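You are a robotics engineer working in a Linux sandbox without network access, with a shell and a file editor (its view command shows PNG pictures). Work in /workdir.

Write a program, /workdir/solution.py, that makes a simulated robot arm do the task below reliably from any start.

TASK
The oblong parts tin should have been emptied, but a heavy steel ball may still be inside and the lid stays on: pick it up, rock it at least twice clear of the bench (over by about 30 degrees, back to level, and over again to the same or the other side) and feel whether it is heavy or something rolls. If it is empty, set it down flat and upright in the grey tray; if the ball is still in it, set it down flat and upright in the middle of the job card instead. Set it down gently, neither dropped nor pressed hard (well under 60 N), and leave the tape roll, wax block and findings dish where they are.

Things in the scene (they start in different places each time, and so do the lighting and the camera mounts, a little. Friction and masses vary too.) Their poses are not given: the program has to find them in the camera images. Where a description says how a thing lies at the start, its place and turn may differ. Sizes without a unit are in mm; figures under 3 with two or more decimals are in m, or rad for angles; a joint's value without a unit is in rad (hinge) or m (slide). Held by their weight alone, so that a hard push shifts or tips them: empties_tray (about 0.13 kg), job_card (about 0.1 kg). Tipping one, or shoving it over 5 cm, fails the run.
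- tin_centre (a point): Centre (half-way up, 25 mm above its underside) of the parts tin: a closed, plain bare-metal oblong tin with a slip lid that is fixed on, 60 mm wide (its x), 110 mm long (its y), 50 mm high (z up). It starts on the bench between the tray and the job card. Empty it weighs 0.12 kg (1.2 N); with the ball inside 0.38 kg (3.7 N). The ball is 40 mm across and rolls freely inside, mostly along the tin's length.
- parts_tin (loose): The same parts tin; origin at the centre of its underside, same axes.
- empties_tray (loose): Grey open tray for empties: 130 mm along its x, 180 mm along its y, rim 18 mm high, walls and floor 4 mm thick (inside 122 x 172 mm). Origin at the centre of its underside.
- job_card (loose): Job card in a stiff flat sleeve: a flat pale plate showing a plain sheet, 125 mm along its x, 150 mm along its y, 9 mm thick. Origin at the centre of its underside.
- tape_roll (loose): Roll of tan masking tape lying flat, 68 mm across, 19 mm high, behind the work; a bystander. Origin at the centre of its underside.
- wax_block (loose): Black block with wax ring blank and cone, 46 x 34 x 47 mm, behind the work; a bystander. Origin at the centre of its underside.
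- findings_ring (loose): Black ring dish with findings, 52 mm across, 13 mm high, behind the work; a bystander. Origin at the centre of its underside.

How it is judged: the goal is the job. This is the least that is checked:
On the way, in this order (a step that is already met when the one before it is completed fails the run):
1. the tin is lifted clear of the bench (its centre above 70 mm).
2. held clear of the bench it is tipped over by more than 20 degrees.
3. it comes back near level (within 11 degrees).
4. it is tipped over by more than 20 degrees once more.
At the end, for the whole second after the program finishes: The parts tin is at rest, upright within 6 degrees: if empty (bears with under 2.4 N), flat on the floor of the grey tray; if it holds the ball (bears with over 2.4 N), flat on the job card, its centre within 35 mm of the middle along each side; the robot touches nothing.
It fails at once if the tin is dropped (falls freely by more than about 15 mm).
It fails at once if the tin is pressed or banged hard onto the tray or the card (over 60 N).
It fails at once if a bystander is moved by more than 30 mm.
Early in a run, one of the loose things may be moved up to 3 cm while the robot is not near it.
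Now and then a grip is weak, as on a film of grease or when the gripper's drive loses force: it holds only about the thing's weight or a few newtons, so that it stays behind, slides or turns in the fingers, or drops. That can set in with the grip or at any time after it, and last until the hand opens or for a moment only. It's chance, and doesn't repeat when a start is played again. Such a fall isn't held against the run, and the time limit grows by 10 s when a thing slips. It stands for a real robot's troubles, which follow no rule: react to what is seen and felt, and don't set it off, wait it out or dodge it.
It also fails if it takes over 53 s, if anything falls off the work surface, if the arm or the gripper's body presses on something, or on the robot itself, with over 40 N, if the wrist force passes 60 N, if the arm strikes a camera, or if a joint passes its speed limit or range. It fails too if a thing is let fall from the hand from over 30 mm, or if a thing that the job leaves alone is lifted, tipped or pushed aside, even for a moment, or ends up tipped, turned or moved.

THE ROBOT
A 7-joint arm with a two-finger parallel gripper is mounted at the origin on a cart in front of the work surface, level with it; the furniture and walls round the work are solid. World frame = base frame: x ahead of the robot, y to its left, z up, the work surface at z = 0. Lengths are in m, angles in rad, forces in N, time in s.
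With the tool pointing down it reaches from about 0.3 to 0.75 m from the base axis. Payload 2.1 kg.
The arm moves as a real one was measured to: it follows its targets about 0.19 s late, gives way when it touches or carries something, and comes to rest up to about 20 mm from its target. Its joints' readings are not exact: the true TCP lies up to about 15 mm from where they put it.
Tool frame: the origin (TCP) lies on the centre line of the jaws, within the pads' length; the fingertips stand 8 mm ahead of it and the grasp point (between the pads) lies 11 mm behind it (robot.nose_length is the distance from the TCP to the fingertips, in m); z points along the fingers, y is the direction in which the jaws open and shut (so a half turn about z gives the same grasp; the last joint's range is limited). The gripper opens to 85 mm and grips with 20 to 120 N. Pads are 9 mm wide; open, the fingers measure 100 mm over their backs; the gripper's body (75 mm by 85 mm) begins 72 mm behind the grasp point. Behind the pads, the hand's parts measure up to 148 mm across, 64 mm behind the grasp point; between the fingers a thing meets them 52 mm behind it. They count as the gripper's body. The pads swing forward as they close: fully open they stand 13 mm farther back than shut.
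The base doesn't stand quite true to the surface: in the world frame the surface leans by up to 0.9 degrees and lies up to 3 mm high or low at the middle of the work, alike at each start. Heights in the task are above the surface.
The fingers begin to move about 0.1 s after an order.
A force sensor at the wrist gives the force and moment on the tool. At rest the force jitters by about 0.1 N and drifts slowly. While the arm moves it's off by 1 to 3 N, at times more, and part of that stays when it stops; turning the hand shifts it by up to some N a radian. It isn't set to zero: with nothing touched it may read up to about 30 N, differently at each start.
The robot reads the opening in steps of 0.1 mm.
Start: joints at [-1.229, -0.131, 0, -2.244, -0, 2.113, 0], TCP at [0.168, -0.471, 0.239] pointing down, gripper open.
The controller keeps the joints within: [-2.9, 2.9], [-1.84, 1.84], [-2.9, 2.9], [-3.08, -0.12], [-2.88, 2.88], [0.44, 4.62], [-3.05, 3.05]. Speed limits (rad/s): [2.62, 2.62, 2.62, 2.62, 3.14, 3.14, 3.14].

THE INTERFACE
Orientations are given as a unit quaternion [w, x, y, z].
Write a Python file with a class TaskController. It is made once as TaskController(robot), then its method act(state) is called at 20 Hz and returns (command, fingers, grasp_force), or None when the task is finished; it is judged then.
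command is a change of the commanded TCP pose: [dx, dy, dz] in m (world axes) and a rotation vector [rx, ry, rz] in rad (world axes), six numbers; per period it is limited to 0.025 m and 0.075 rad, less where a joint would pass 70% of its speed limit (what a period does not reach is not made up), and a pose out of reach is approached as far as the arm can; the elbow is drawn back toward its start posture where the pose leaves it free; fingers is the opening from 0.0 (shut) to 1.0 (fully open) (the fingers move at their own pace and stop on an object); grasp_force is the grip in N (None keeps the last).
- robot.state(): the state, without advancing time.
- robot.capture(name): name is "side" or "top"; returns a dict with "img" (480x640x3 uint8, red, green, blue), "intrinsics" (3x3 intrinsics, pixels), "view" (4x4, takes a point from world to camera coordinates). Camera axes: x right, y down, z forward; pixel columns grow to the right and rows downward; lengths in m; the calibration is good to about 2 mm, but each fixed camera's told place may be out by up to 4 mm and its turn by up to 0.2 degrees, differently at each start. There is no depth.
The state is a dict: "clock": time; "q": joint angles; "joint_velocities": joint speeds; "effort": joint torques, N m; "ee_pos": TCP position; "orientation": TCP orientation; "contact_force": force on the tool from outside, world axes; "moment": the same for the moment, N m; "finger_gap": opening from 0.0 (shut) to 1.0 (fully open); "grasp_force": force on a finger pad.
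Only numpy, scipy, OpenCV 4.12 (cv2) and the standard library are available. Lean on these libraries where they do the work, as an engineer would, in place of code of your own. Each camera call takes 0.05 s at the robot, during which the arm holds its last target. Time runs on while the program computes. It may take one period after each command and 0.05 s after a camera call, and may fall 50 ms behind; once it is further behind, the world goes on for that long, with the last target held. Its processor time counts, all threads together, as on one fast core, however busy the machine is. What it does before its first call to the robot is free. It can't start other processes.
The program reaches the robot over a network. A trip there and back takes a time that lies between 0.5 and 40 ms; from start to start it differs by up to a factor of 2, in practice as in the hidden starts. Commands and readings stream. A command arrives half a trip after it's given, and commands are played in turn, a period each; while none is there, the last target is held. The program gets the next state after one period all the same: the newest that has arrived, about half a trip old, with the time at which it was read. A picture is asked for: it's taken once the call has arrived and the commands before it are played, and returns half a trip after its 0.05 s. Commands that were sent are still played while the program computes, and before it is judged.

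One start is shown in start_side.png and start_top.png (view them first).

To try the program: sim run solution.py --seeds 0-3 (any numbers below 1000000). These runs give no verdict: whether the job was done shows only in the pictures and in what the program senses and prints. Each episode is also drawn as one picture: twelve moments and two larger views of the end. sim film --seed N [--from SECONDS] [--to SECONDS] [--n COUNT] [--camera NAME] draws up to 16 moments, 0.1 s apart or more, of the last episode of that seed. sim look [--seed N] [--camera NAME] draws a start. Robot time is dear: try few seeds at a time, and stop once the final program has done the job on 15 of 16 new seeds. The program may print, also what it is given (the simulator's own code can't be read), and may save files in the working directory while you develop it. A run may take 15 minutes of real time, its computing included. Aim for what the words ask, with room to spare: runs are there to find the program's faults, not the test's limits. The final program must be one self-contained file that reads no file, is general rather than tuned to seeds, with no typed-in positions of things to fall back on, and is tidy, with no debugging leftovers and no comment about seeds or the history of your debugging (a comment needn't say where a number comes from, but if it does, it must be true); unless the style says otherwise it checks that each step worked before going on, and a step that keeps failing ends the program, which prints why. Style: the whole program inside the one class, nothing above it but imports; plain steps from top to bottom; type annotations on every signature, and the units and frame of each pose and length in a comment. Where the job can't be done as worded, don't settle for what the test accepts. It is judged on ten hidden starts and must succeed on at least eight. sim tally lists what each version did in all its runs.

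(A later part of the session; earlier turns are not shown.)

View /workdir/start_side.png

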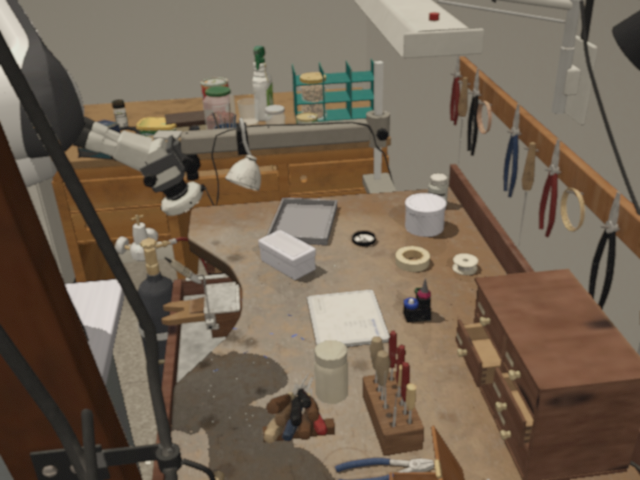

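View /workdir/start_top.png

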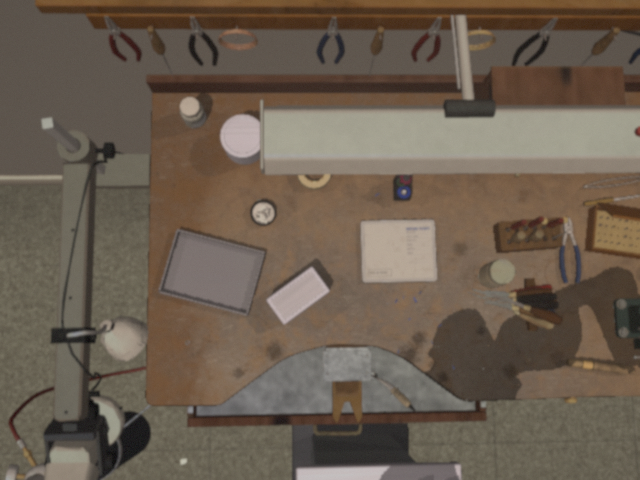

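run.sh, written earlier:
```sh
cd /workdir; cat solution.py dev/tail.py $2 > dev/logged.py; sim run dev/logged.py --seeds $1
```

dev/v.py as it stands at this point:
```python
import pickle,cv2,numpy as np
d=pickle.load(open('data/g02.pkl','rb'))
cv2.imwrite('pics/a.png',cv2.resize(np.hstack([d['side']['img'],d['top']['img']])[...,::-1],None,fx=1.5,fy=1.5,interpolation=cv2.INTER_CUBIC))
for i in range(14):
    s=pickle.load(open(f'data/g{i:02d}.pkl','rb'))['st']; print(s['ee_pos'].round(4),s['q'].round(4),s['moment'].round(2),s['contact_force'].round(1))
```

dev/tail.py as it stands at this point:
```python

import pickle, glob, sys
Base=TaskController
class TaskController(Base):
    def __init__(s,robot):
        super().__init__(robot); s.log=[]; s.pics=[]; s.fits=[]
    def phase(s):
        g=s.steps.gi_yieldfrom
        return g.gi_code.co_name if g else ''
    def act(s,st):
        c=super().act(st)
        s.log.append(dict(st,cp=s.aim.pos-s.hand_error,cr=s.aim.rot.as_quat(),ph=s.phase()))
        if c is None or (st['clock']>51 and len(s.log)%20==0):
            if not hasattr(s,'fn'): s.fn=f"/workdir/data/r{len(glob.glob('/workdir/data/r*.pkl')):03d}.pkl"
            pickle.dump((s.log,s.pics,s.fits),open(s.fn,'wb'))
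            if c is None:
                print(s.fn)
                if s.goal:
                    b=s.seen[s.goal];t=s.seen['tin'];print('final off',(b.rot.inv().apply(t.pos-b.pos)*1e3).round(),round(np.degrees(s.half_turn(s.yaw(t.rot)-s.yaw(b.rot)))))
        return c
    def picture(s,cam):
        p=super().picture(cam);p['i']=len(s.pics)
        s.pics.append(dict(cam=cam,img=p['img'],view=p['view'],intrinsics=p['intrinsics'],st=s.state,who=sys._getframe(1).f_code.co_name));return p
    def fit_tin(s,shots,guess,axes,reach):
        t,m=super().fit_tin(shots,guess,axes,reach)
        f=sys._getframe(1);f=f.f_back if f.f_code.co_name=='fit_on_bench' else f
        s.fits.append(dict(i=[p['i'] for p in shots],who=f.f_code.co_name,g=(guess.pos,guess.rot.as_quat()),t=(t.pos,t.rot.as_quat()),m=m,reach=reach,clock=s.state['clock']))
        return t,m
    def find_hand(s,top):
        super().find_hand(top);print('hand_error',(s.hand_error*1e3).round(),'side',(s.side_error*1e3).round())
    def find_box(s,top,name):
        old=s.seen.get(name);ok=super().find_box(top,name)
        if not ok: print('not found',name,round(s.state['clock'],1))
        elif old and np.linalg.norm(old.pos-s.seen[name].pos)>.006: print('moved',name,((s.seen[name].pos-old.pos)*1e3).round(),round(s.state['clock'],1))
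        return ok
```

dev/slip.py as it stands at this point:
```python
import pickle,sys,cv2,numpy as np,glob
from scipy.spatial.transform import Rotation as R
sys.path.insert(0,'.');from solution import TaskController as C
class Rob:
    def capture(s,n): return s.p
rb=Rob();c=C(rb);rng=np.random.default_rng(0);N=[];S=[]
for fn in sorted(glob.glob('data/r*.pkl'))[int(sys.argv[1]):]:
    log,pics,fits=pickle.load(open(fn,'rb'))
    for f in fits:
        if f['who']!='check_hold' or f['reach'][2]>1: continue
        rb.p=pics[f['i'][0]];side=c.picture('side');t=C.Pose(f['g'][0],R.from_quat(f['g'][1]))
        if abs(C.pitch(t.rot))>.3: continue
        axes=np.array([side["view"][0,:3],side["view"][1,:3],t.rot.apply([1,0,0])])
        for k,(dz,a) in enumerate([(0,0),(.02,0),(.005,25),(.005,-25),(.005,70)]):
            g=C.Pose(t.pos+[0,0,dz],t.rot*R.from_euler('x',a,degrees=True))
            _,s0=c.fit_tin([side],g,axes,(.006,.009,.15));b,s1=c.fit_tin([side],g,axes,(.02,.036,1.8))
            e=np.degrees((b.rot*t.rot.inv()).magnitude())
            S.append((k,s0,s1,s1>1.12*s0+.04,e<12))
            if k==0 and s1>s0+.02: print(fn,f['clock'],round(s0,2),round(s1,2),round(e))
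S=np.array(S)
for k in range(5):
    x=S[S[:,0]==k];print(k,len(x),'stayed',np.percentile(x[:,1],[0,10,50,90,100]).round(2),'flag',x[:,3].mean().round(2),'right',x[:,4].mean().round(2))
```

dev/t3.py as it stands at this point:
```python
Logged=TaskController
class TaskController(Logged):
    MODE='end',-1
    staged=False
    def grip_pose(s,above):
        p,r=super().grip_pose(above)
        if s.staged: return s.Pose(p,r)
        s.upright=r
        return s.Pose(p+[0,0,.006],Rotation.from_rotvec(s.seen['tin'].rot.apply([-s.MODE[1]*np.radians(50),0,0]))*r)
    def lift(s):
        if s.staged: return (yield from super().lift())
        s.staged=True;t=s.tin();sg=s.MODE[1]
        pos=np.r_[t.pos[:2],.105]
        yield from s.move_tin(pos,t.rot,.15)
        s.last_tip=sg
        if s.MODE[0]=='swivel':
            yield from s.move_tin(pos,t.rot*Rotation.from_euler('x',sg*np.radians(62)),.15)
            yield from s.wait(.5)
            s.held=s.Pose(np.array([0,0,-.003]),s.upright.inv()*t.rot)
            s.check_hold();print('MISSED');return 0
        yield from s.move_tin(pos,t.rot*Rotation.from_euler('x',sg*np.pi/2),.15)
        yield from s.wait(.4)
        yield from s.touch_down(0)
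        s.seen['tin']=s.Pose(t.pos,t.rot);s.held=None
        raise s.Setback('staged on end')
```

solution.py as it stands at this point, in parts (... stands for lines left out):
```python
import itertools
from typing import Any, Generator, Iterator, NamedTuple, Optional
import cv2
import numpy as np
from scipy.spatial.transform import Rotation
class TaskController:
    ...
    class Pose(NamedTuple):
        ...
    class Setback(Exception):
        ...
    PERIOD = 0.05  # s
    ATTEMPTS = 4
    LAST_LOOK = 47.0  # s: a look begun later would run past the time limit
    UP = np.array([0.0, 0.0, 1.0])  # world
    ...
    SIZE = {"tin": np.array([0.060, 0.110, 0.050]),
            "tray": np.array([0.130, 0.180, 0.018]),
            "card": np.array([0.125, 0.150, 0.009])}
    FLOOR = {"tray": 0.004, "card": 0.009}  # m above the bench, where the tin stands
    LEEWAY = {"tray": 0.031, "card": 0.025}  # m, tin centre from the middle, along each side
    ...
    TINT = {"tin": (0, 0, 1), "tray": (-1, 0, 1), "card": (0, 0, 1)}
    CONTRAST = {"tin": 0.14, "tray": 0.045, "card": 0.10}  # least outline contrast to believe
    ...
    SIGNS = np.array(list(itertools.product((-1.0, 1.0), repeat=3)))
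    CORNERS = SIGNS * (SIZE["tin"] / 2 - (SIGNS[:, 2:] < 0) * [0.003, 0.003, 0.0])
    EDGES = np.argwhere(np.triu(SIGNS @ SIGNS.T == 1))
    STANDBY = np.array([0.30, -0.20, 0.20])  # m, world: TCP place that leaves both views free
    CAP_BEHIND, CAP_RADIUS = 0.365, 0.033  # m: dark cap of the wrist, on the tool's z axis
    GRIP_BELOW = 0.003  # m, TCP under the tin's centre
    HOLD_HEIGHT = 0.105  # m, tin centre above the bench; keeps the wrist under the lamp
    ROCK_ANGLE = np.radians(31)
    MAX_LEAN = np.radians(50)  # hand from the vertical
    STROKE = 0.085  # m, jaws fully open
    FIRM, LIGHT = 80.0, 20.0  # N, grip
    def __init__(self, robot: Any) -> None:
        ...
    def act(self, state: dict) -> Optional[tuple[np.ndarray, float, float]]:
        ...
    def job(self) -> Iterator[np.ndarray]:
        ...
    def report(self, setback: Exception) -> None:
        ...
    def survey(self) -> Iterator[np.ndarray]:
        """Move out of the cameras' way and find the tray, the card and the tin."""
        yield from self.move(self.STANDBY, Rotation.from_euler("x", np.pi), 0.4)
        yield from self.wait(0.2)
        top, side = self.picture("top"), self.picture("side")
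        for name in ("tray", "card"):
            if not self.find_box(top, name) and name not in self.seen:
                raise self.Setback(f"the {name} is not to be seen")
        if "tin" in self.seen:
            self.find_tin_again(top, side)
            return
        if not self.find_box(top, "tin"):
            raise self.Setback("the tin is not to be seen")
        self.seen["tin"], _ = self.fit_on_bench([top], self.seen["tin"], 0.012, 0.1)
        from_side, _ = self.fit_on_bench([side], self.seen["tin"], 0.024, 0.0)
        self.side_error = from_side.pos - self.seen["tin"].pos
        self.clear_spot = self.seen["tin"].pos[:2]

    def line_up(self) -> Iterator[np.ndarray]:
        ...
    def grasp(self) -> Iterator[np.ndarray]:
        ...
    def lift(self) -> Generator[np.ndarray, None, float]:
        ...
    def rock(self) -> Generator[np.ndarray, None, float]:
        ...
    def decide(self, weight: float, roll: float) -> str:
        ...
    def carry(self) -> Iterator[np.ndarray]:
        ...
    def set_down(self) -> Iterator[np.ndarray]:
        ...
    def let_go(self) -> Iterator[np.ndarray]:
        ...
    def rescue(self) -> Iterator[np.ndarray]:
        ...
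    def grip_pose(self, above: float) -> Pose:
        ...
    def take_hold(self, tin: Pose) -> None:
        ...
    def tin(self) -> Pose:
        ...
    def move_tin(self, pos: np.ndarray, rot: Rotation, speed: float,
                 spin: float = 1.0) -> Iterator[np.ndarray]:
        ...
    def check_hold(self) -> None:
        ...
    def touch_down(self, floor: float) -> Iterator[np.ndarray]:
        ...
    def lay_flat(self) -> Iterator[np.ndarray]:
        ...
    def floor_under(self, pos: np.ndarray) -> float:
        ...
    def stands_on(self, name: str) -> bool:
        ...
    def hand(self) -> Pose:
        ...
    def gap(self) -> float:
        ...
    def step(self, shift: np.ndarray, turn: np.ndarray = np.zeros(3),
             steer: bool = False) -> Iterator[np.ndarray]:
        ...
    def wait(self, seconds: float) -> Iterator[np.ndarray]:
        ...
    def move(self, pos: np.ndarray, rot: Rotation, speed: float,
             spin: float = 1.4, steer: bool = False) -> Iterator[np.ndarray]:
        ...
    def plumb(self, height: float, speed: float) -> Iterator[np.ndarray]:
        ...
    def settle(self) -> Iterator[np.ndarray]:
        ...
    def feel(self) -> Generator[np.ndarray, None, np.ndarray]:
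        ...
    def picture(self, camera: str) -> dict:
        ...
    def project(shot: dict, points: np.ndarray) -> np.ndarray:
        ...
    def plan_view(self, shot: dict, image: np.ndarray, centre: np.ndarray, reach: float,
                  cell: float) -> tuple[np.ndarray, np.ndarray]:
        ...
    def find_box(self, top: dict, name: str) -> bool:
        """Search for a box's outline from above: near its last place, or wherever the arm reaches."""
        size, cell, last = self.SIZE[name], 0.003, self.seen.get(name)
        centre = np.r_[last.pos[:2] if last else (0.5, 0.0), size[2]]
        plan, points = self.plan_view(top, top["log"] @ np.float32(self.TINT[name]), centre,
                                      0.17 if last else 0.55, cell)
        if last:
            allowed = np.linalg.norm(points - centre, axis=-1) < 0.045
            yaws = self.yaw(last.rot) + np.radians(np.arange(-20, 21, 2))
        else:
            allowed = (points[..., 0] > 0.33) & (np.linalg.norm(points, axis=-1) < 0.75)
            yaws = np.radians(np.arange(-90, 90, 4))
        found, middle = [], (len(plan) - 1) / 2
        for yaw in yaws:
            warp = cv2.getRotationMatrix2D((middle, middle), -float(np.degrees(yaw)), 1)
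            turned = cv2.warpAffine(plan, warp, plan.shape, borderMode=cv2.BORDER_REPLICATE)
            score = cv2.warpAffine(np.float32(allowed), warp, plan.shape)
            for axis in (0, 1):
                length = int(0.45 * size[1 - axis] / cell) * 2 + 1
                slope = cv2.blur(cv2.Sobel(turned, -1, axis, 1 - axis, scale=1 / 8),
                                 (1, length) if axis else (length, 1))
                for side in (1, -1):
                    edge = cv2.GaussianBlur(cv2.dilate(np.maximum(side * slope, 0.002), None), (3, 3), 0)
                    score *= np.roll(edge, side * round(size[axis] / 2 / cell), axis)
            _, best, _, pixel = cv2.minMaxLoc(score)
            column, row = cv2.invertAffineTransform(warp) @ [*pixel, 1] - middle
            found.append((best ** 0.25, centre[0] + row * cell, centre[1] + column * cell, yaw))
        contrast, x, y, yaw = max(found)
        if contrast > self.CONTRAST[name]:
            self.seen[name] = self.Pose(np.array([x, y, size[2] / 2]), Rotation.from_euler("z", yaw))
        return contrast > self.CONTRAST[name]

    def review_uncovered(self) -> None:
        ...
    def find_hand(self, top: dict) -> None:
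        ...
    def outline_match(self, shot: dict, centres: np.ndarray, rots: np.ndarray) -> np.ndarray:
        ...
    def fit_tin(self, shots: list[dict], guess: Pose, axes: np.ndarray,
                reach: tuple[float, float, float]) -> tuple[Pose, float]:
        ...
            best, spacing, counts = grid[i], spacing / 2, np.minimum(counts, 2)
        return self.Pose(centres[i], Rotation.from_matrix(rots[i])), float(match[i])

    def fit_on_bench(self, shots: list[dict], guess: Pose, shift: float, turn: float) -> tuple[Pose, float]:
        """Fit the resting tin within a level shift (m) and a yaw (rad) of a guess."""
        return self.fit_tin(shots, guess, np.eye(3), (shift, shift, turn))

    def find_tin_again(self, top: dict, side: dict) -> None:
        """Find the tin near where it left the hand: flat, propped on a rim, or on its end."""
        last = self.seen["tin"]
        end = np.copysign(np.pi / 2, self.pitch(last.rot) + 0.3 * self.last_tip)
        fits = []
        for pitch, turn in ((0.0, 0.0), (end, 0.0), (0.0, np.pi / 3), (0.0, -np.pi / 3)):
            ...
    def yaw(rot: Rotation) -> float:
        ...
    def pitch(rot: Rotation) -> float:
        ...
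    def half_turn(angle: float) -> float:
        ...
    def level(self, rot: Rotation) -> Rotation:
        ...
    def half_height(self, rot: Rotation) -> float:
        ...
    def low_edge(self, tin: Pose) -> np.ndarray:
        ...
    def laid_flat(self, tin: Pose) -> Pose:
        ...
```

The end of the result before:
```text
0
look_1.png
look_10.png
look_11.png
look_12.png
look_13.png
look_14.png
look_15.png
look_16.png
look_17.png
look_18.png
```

```bash
cd /workdir; cat > dev/m.py <<'E'
import pickle,sys,cv2,numpy as np,glob
src=open('solution.py').read().replace("        contrast, x, y, yaw = max(found)\n","        contrast, x, y, yaw = max(found)\n        self.dbg=(contrast,max([f[0] for f in found if np.hypot(f[1]-x,f[2]-y)>.05]+[0]))\n")
exec(src);C=TaskController
base=pickle.load(open('data/g03.pkl','rb'))['top']
class Rob:
    def capture(s,n): return s.p
rb=Rob();T=[];D=[]
for n in range(3,51):
    im=cv2.imread(f'pics/look_{n}.png');rb.p=dict(base,img=im[...,::-1].copy());c=C(rb);top=c.picture('top');row=[]
    for nm,col in(('tin',(0,0,255)),('tray',(0,255,0)),('card',(255,0,0))):
        ok=c.find_box(top,nm);row+=c.dbg
        if ok:
            b=c.seen[nm];cv2.polylines(im,[C.project(top,b.pos+b.rot.apply(np.array([[1,1,1],[1,-1,1],[-1,-1,1],[-1,1,1]])*C.SIZE[nm]/2)).round().astype(np.int32)],True,col,1)
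    D.append(row);T.append(cv2.resize(im[160:380,140:540],None,fx=.8,fy=.8,interpolation=cv2.INTER_AREA))
D=np.array(D);print(D.min(0).round(3),D.max(0).round(3),(D[:,::2]/(D[:,1::2]+1e-6)).min(0).round(2));print(np.sort(D[:,2])[:6])
cv2.imwrite('pics/a.png',np.vstack([np.hstack(T[i:i+6]) for i in range(0,48,6)]))
E
python dev/m.py
```

View /workdir/pics/a.png

```text
[0.193 0.108 0.066 0.027 0.15  0.083] [0.299 0.253 0.125 0.047 0.234 0.145] [1.   1.58 1.15]
[0.0659538  0.0660775  0.06707888 0.07045766 0.0709183  0.07115251]
```

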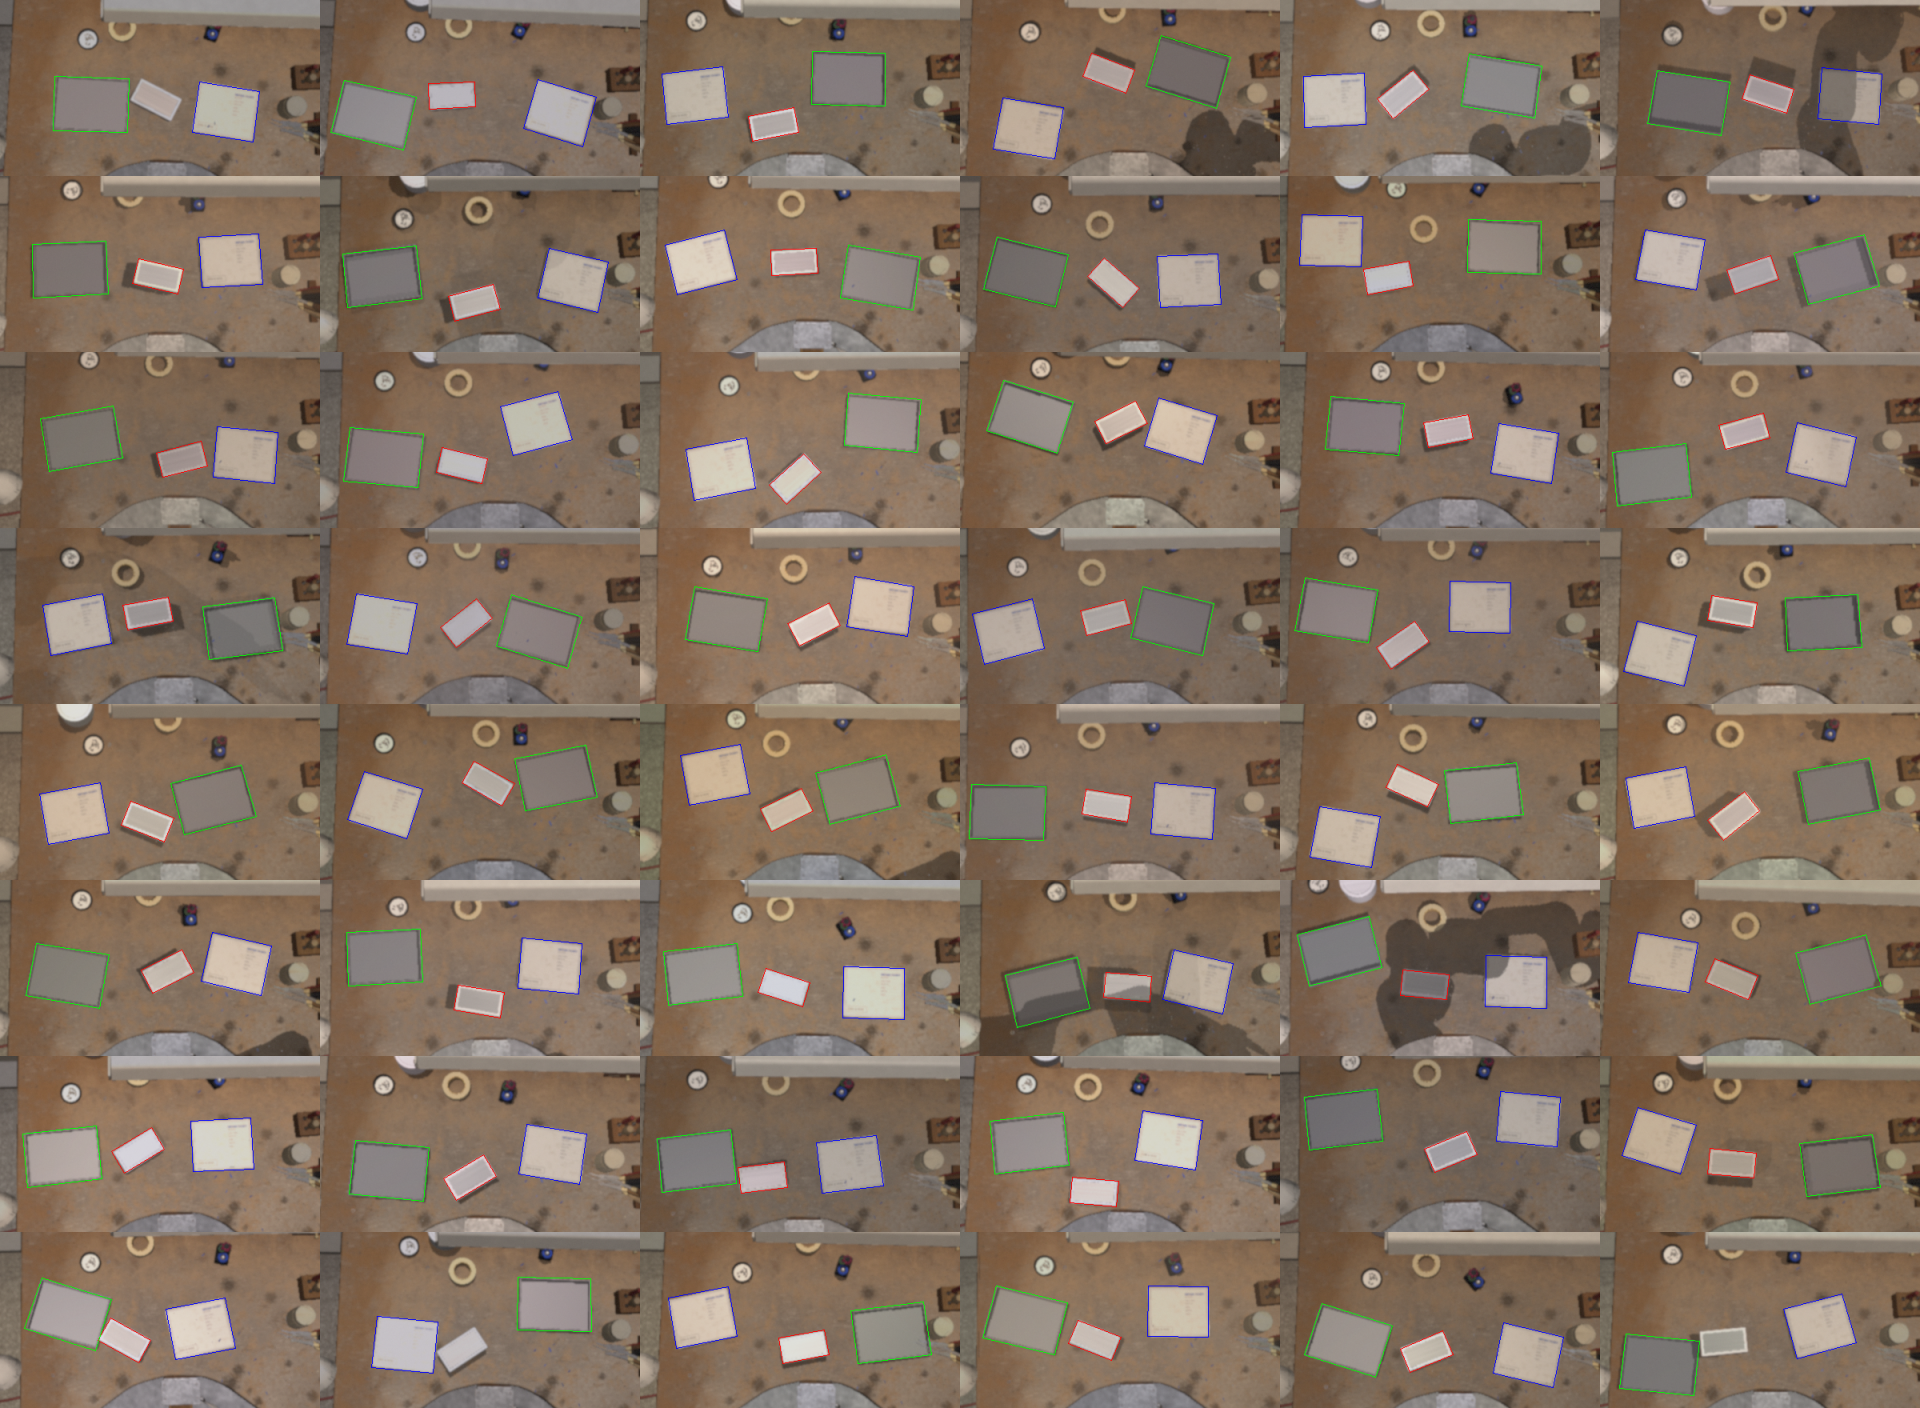

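```bash
cd /workdir; sed -i 's/self.dbg=(contrast/r=max([f for f in found if np.hypot(f[1]-x,f[2]-y)>.05]+[(0,0,0,0)]);r[0]>.7*contrast and print(name,np.round([contrast,x,y],2),np.round(r,2));self.dbg=(contrast/' dev/m.py; python dev/m.py | sort | awk 'NR%2' | head -40
```

```text
[0.0659538  0.0660775  0.06707888 0.07045766 0.0709183  0.07115251]
card [ 0.16  0.53 -0.08] [ 0.14  0.6  -0.43 -0.17]
card [ 0.19  0.51 -0.05] [ 0.14  0.6  -0.44  1.5 ]
tin [ 0.25  0.56 -0.45] [ 0.22  0.5   0.11 -0.52]
tin [ 0.26  0.58 -0.46] [0.25 0.45 0.14 0.59]
tin [0.21 0.48 0.04] [ 0.21  0.6  -0.44 -0.1 ]
tin [0.21 0.52 0.13] [ 0.17  0.58 -0.44 -0.38]
tin [0.22 0.51 0.16] [ 0.16  0.56 -0.44  1.22]
tin [0.23 0.44 0.1 ] [ 0.23  0.59 -0.45  1.43]
tin [0.24 0.44 0.18] [ 0.21  0.57 -0.45  1.36]
tin [0.24 0.48 0.11] [ 0.17  0.56 -0.43 -0.17]
tin [0.24 0.48 0.13] [ 0.23  0.58 -0.46  1.43]
tin [0.25 0.47 0.16] [ 0.21  0.59 -0.43 -0.1 ]
tin [0.25 0.54 0.08] [ 0.22  0.59 -0.46  1.43]
tin [0.26 0.44 0.12] [ 0.23  0.57 -0.45  1.43]
tin [0.26 0.51 0.18] [ 0.21  0.59 -0.46  1.43]
tin [0.28 0.43 0.11] [ 0.21  0.58 -0.43 -0.1 ]
tin [0.3  0.46 0.09] [ 0.22  0.58 -0.43 -0.17]
```

```bash
cd /workdir; python - <<'E'
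s=open('solution.py').read()
def rep(a,b):
    global s
    assert s.count(a)==1,a
    s=s.replace(a,b)
rep('''        """Search for a box's outline from above: near its last place, or wherever the arm reaches."""
        size, cell, last = self.SIZE[name], 0.003, self.seen.get(name)
        centre = np.r_[last.pos[:2] if last else (0.5, 0.0), size[2]]
        plan, points = self.plan_view(top, top["log"] @ np.float32(self.TINT[name]), centre,
                                      0.17 if last else 0.55, cell)
        if last:
            allowed = np.linalg.norm(points - centre, axis=-1) < 0.045
            yaws = self.yaw(last.rot) + np.radians(np.arange(-20, 21, 2))
        else:
            allowed = (points[..., 0] > 0.33) & (np.linalg.norm(points, axis=-1) < 0.75)
            yaws = np.radians(np.arange(-90, 90, 4))
''','''        """Search from above for a box's outline, scored by the contrast across its four sides."""
        size, cell = self.SIZE[name], 0.003  # m
        yaws = np.radians(np.arange(-90, 90, 3))
        if name in self.seen:  # near its last pose
            around, radius = self.seen[name].pos, 0.045
            yaws = self.yaw(self.seen[name].rot) + np.radians(np.arange(-20, 21, 2))
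        elif name == "tin":  # between the tray and the card
            tray, card = self.seen["tray"].pos, self.seen["card"].pos
            around, radius = (tray + card) / 2, np.linalg.norm(tray - card) / 2
        else:
            around, radius = self.WORK_AREA
        centre = np.r_[around[:2], size[2]]
        plan, points = self.plan_view(top, top["log"] @ np.float32(self.TINT[name]), centre,
                                      radius + 0.12, cell)
        allowed = (np.linalg.norm(points - centre, axis=-1) < radius) & (points[..., 0] > self.FRONT)
''')
rep("""    STANDBY = ""","""    WORK_AREA = ((0.5, 0.1), 0.38)  # m, world: middle x, y and radius of the bench area searched
    FRONT = 0.33  # m, world x: nearer than this lie the robot and the bench's cut-out
    STANDBY = """)
open('solution.py','w').write(s)
E
python dev/m.py; sed -i 's/if c is None or (st/if c is None or (st/' dev/tail.py; bash dev/run.sh 237 ; bash dev/run.sh 200-206
```

```text
seed 237: ran (27.5 s, 0.93 s of it while the program computed)
  peaks (forces smoothed over 0.04 s; joint_speed as a share of its limit): {'wrist_N': 15.4, 'joint_speed': 0.58}
  printed:
    hand_error [-3.  3.  0.] side [-2. -9.  0.]
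    moved tray [-28. -11.   0.] 11.5
    The tin weighs 1.37 N; rolling moment -0.004 N m.
    hand_error [-3.  2.  0.] side [-2. -9.  0.]
    Done: the tin is seen standing on the tray.
    /workdir/data/r019.pkl
    final off [-1. -5. 20.] -1
seed 237 drawn, picture: /workdir/pics/film_35_237.png
1 run
seed 200: ran (27.75 s, 0.87 s of it while the program computed)
  peaks (forces smoothed over 0.04 s; joint_speed as a share of its limit): {'wrist_N': 12.66, 'joint_speed': 0.43}
  printed:
    hand_error [-3. -1.  0.] side [2. 3. 0.]
    moved tray [27.  9.  0.] 11.6
    The tin weighs 0.96 N; rolling moment -0.000 N m.
    hand_error [-3. -2.  0.] side [2. 3. 0.]
    Done: the tin is seen standing on the tray.
    /workdir/data/r023.pkl
    final off [-0.  6. 20.] 2
seed 201: ran (28.59 s, 0.92 s of it while the program computed)
  peaks (forces smoothed over 0.04 s; joint_speed as a share of its limit): {'wrist_N': 11.81, 'joint_speed': 0.31}
  printed:
    hand_error [0. 3. 0.] side [ 3. -1.  0.]
    moved tray [-20.   9.   0.] 12.5
    The tin weighs 1.17 N; rolling moment -0.022 N m.
    hand_error [0. 1. 0.] side [ 3. -1.  0.]
    Done: the tin is seen standing on the tray.
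    /workdir/data/r022.pkl
    final off [-0.  1. 20.] 0
seed 202: ran (27.82 s, 0.94 s of it while the program computed)
  peaks (forces smoothed over 0.04 s; joint_speed as a share of its limit): {'wrist_N': 15.39, 'joint_speed': 0.33}
  printed:
    hand_error [1. 0. 0.] side [-2. 13.  0.]
    moved card [-23.  12.   0.] 11.7
    The tin weighs 1.38 N; rolling moment 0.001 N m.
    hand_error [2. 1. 0.] side [-2. 13.  0.]
    Done: the tin is seen standing on the tray.
    /workdir/data/r020.pkl
    final off [ 3.  2. 20.] 2
seed 203: ran (27.22 s, 0.93 s of it while the program computed)
  peaks (forces smoothed over 0.04 s; joint_speed as a share of its limit): {'wrist_N': 11.87, 'joint_speed': 0.35}
  printed:
    hand_error [-1.  6.  0.] side [  3. -10.   0.]
    moved tray [-15.  11.   0.] 15.7
    The tin weighs 1.33 N; rolling moment -0.016 N m.
    hand_error [-1.  6.  0.] side [  3. -10.   0.]
    Done: the tin is seen standing on the tray.
    /workdir/data/r021.pkl
    final off [-0.  6. 20.] 1
seed 204: ran (28.87 s, 0.91 s of it while the program computed)
  peaks (forces smoothed over 0.04 s; joint_speed as a share of its limit): {'wrist_N': 11.32, 'joint_speed': 0.5}
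  printed:
    hand_error [ 2. -1.  0.] side [-3.  1.  0.]
    moved tray [ -0. -21.   0.] 16.3
    The tin weighs 1.23 N; rolling moment -0.009 N m.
    hand_error [2. 1. 0.] side [-3.  1.  0.]
    Done: the tin is seen standing on the tray.
    /workdir/data/r024.pkl
    final off [ 5. -2. 20.] -1
seed 205: ran (27.07 s, 0.88 s of it while the program computed)
  peaks (forces smoothed over 0.04 s; joint_speed as a share of its limit): {'wrist_N': 13.2, 'joint_speed': 0.41}
  printed:
    hand_error [-1.  1.  0.] side [-0. -2.  0.]
    moved card [-10.  25.   0.] 15.2
    The tin weighs 1.21 N; rolling moment -0.002 N m.
    hand_error [-1.  0.  0.] side [-0. -2.  0.]
    Done: the tin is seen standing on the tray.
    /workdir/data/r025.pkl
    final off [ 2.  2. 20.] 1
seed 206: ran (27.76 s, 0.94 s of it while the program computed)
  peaks (forces smoothed over 0.04 s; joint_speed as a share of its limit): {'wrist_N': 12.77, 'joint_speed': 0.37}
  printed:
    hand_error [-1.  1.  0.] side [2. 3. 0.]
    moved tray [-13.  14.   0.] 11.6
    The tin weighs 4.17 N; rolling moment 0.062 N m.
    hand_error [-1.  2.  0.] side [2. 3. 0.]
    Done: the tin is seen standing on the card.
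    /workdir/data/r026.pkl
    final off [ 2.  1. 30.] -1
seed 200 drawn, picture: /workdir/pics/film_42_200.png
seed 201 drawn, picture: /workdir/pics/film_42_201.png
seed 202 drawn, picture: /workdir/pics/film_42_202.png
seed 203 drawn, picture: /workdir/pics/film_42_203.png
seed 204 drawn, picture: /workdir/pics/film_42_204.png
seed 205 drawn, picture: /workdir/pics/film_42_205.png
seed 206 drawn, picture: /workdir/pics/film_42_206.png
7 run
Traceback (most recent call last):
  File "/workdir/dev/m.py", line 11, in <module>
    ok=c.find_box(top,nm);row+=c.dbg
  File "<string>", line 441, in find_box
KeyError: 'tray'
```

```bash
cd /workdir; sed -i "s/(('tin',(0,0,255)),('tray',(0,255,0)),('card',(255,0,0)))/(('tray',(0,255,0)),('card',(255,0,0)),('tin',(0,0,255)))/" dev/m.py; python dev/m.py
cat > dev/stats.py <<'E'
import pickle,sys,glob,numpy as np
for fn in sorted(glob.glob('data/r*.pkl'))[int(sys.argv[1]):]:
    log,pics,fits=pickle.load(open(fn,'rb'))
    g=lambda w:[f for f in fits if f['who']==w]
    ch=g('check_hold');lu=g('line_up')
    zg=[l['ee_pos'][2] for l in log if l['ph']=='grasp'][-1];zs=[l['ee_pos'][2] for l in log if l['ph']=='set_down'][-1:]
    zr=min([l['ee_pos'][2] for l in log if l['ph']=='rock']+[1])
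    q=np.array([l['q'] for l in log])
    print(fn[-8:-4],'hold',[round(b['m']-1.12*a['m']-.04,2) for a,b in zip(ch[::2],ch[1::2])],'lu',[round(b['m']/a['m'],2) for a,b in zip(lu[::2],lu[1::2])],'gr',[((f['t'][0]-f['g'][0])[:2]*1e3).round().tolist() for f in g('grasp')],'again',round(max(f['m'] for f in g('find_tin_again')[-5:-1]),2) if g('find_tin_again') else '','dz',np.round((np.array(zs)-zg)*1e3),'rock centre',round((zr-zg+.025)*1e3),'q4',q[:,3].min().round(2),'q7',abs(q[:,6]).max().round(2))
E
python dev/stats.py 19
sed "s/%s/'carry',0.7,0.35,0.76/" dev/t2.py > dev/t3.py; bash dev/run.sh 201 dev/t3.py; sed "s/%s/'end',-1/" dev/t5.py > dev/t3.py; bash dev/run.sh 8 dev/t3.py; sed "s/%s/'lift',0,20,0.703/" dev/t2.py > dev/t3.py; bash dev/run.sh 206 dev/t3.py
```

```text
[0.07  0.021 0.156 0.046 0.195 0.033] [0.126 0.048 0.244 0.117 0.297 0.086] [1.6  1.54 2.57]
[0.1558179  0.15650027 0.15666248 0.15725416 0.15809149 0.16433696]
r019 hold [-0.15, -0.13, -0.14, -0.32] lu [1.01] gr [[-5.0, -3.0]] again 1.53 dz [3.] rock centre 94 q4 -2.75 q7 2.21
r020 hold [-0.16, -0.15, -0.17, -0.35] lu [1.01] gr [[-4.0, -1.0]] again 1.59 dz [0.] rock centre 96 q4 -2.77 q7 2.3
r021 hold [-0.13, -0.16, -0.14, -0.13] lu [1.0] gr [[-3.0, 1.0]] again 1.53 dz [3.] rock centre 96 q4 -2.72 q7 1.81
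r022 hold [-0.17, -0.15, -0.17, -0.16] lu [1.0] gr [[-5.0, -1.0]] again 1.37 dz [6.] rock centre 95 q4 -2.76 q7 2.11
r023 hold [-0.16, -0.14, -0.15, -0.15] lu [1.05] gr [[-3.0, 2.0]] again 1.61 dz [6.] rock centre 95 q4 -2.72 q7 1.93
r024 hold [-0.16, -0.16, -0.17, -0.15] lu [1.02] gr [[-4.0, -3.0]] again 1.35 dz [2.] rock centre 95 q4 -2.73 q7 2.06
r025 hold [-0.18, -0.18, -0.15, -0.18] lu [1.0] gr [[-6.0, 2.0]] again 1.58 dz [9.] rock centre 95 q4 -2.75 q7 2.03
r026 hold [-0.2, -0.18, -0.11, -0.24] lu [1.0] gr [[-4.0, 1.0]] again 1.1 dz [8.] rock centre 90 q4 -2.72 q7 2.08
seed 201: ran (43.02 s, 1.47 s of it while the program computed)
  peaks (forces smoothed over 0.04 s; joint_speed as a share of its limit): {'wrist_N': 11.8, 'joint_speed': 0.31}
  printed:
    hand_error [0. 3. 0.] side [ 3. -1.  0.]
    moved tray [-20.   7.   0.] 12.5
    The tin weighs 1.17 N; rolling moment -0.023 N m.
    Setback at 19.0 s: the tin slipped out of the fingers.
    hand_error [0. 2. 0.] side [ 3. -1.  0.]
    hand_error [0. 1. 0.] side [ 3. -1.  0.]
    Done: the tin is seen standing on the tray.
    /workdir/data/r027.pkl
    final off [ -5. -26.  20.] 2
seed 201 drawn, picture: /workdir/pics/film_43_201.png
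1 run
seed 8: ran (56.59 s, 1.48 s of it while the program computed)
  peaks (forces smoothed over 0.04 s; joint_speed as a share of its limit): {'wrist_N': 15.52, 'joint_speed': 0.66}
  printed:
    hand_error [0. 0. 0.] side [  1. -10.   0.]
    Setback at 13.5 s: staged on end.
    moved tray [18.  4.  0.] 16.6
    hand_error [0. 0. 0.] side [  1. -10.   0.]
    Setback at 23.5 s: the tin stood on its end.
    hand_error [-1.  0.  0.] side [  1. -10.   0.]
    The tin weighs 3.98 N; rolling moment 0.060 N m.
    hand_error [-1. -1.  0.] side [  1. -10.   0.]
    Done: the tin was felt to stand on the card; no time for a last look.
    /workdir/data/r028.pkl
    final off [ 2.  2. 32.] 0
seed 8 drawn, picture: /workdir/pics/film_44_8.png
1 run
seed 206: ran (38.72 s, 1.38 s of it while the program computed)
  peaks (forces smoothed over 0.04 s; joint_speed as a share of its limit): {'wrist_N': 12.82, 'joint_speed': 0.36}
  printed:
    hand_error [-1.  1.  0.] side [2. 3. 0.]
    Setback at 8.8 s: the tin slid 21 mm and turned 52 degrees in the grip.
    Setback at 9.4 s: the tin slipped out of the fingers.
    moved tray [-12.  15.   0.] 12.4
    hand_error [-1.  1.  0.] side [2. 3. 0.]
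    The tin weighs 4.14 N; rolling moment 0.075 N m.
    hand_error [-1.  2.  0.] side [2. 3. 0.]
    Done: the tin is seen standing on the card.
    /workdir/data/r029.pkl
    final off [ 2.  1. 30.] -1
seed 206 drawn, picture: /workdir/pics/film_45_206.png
1 run
```

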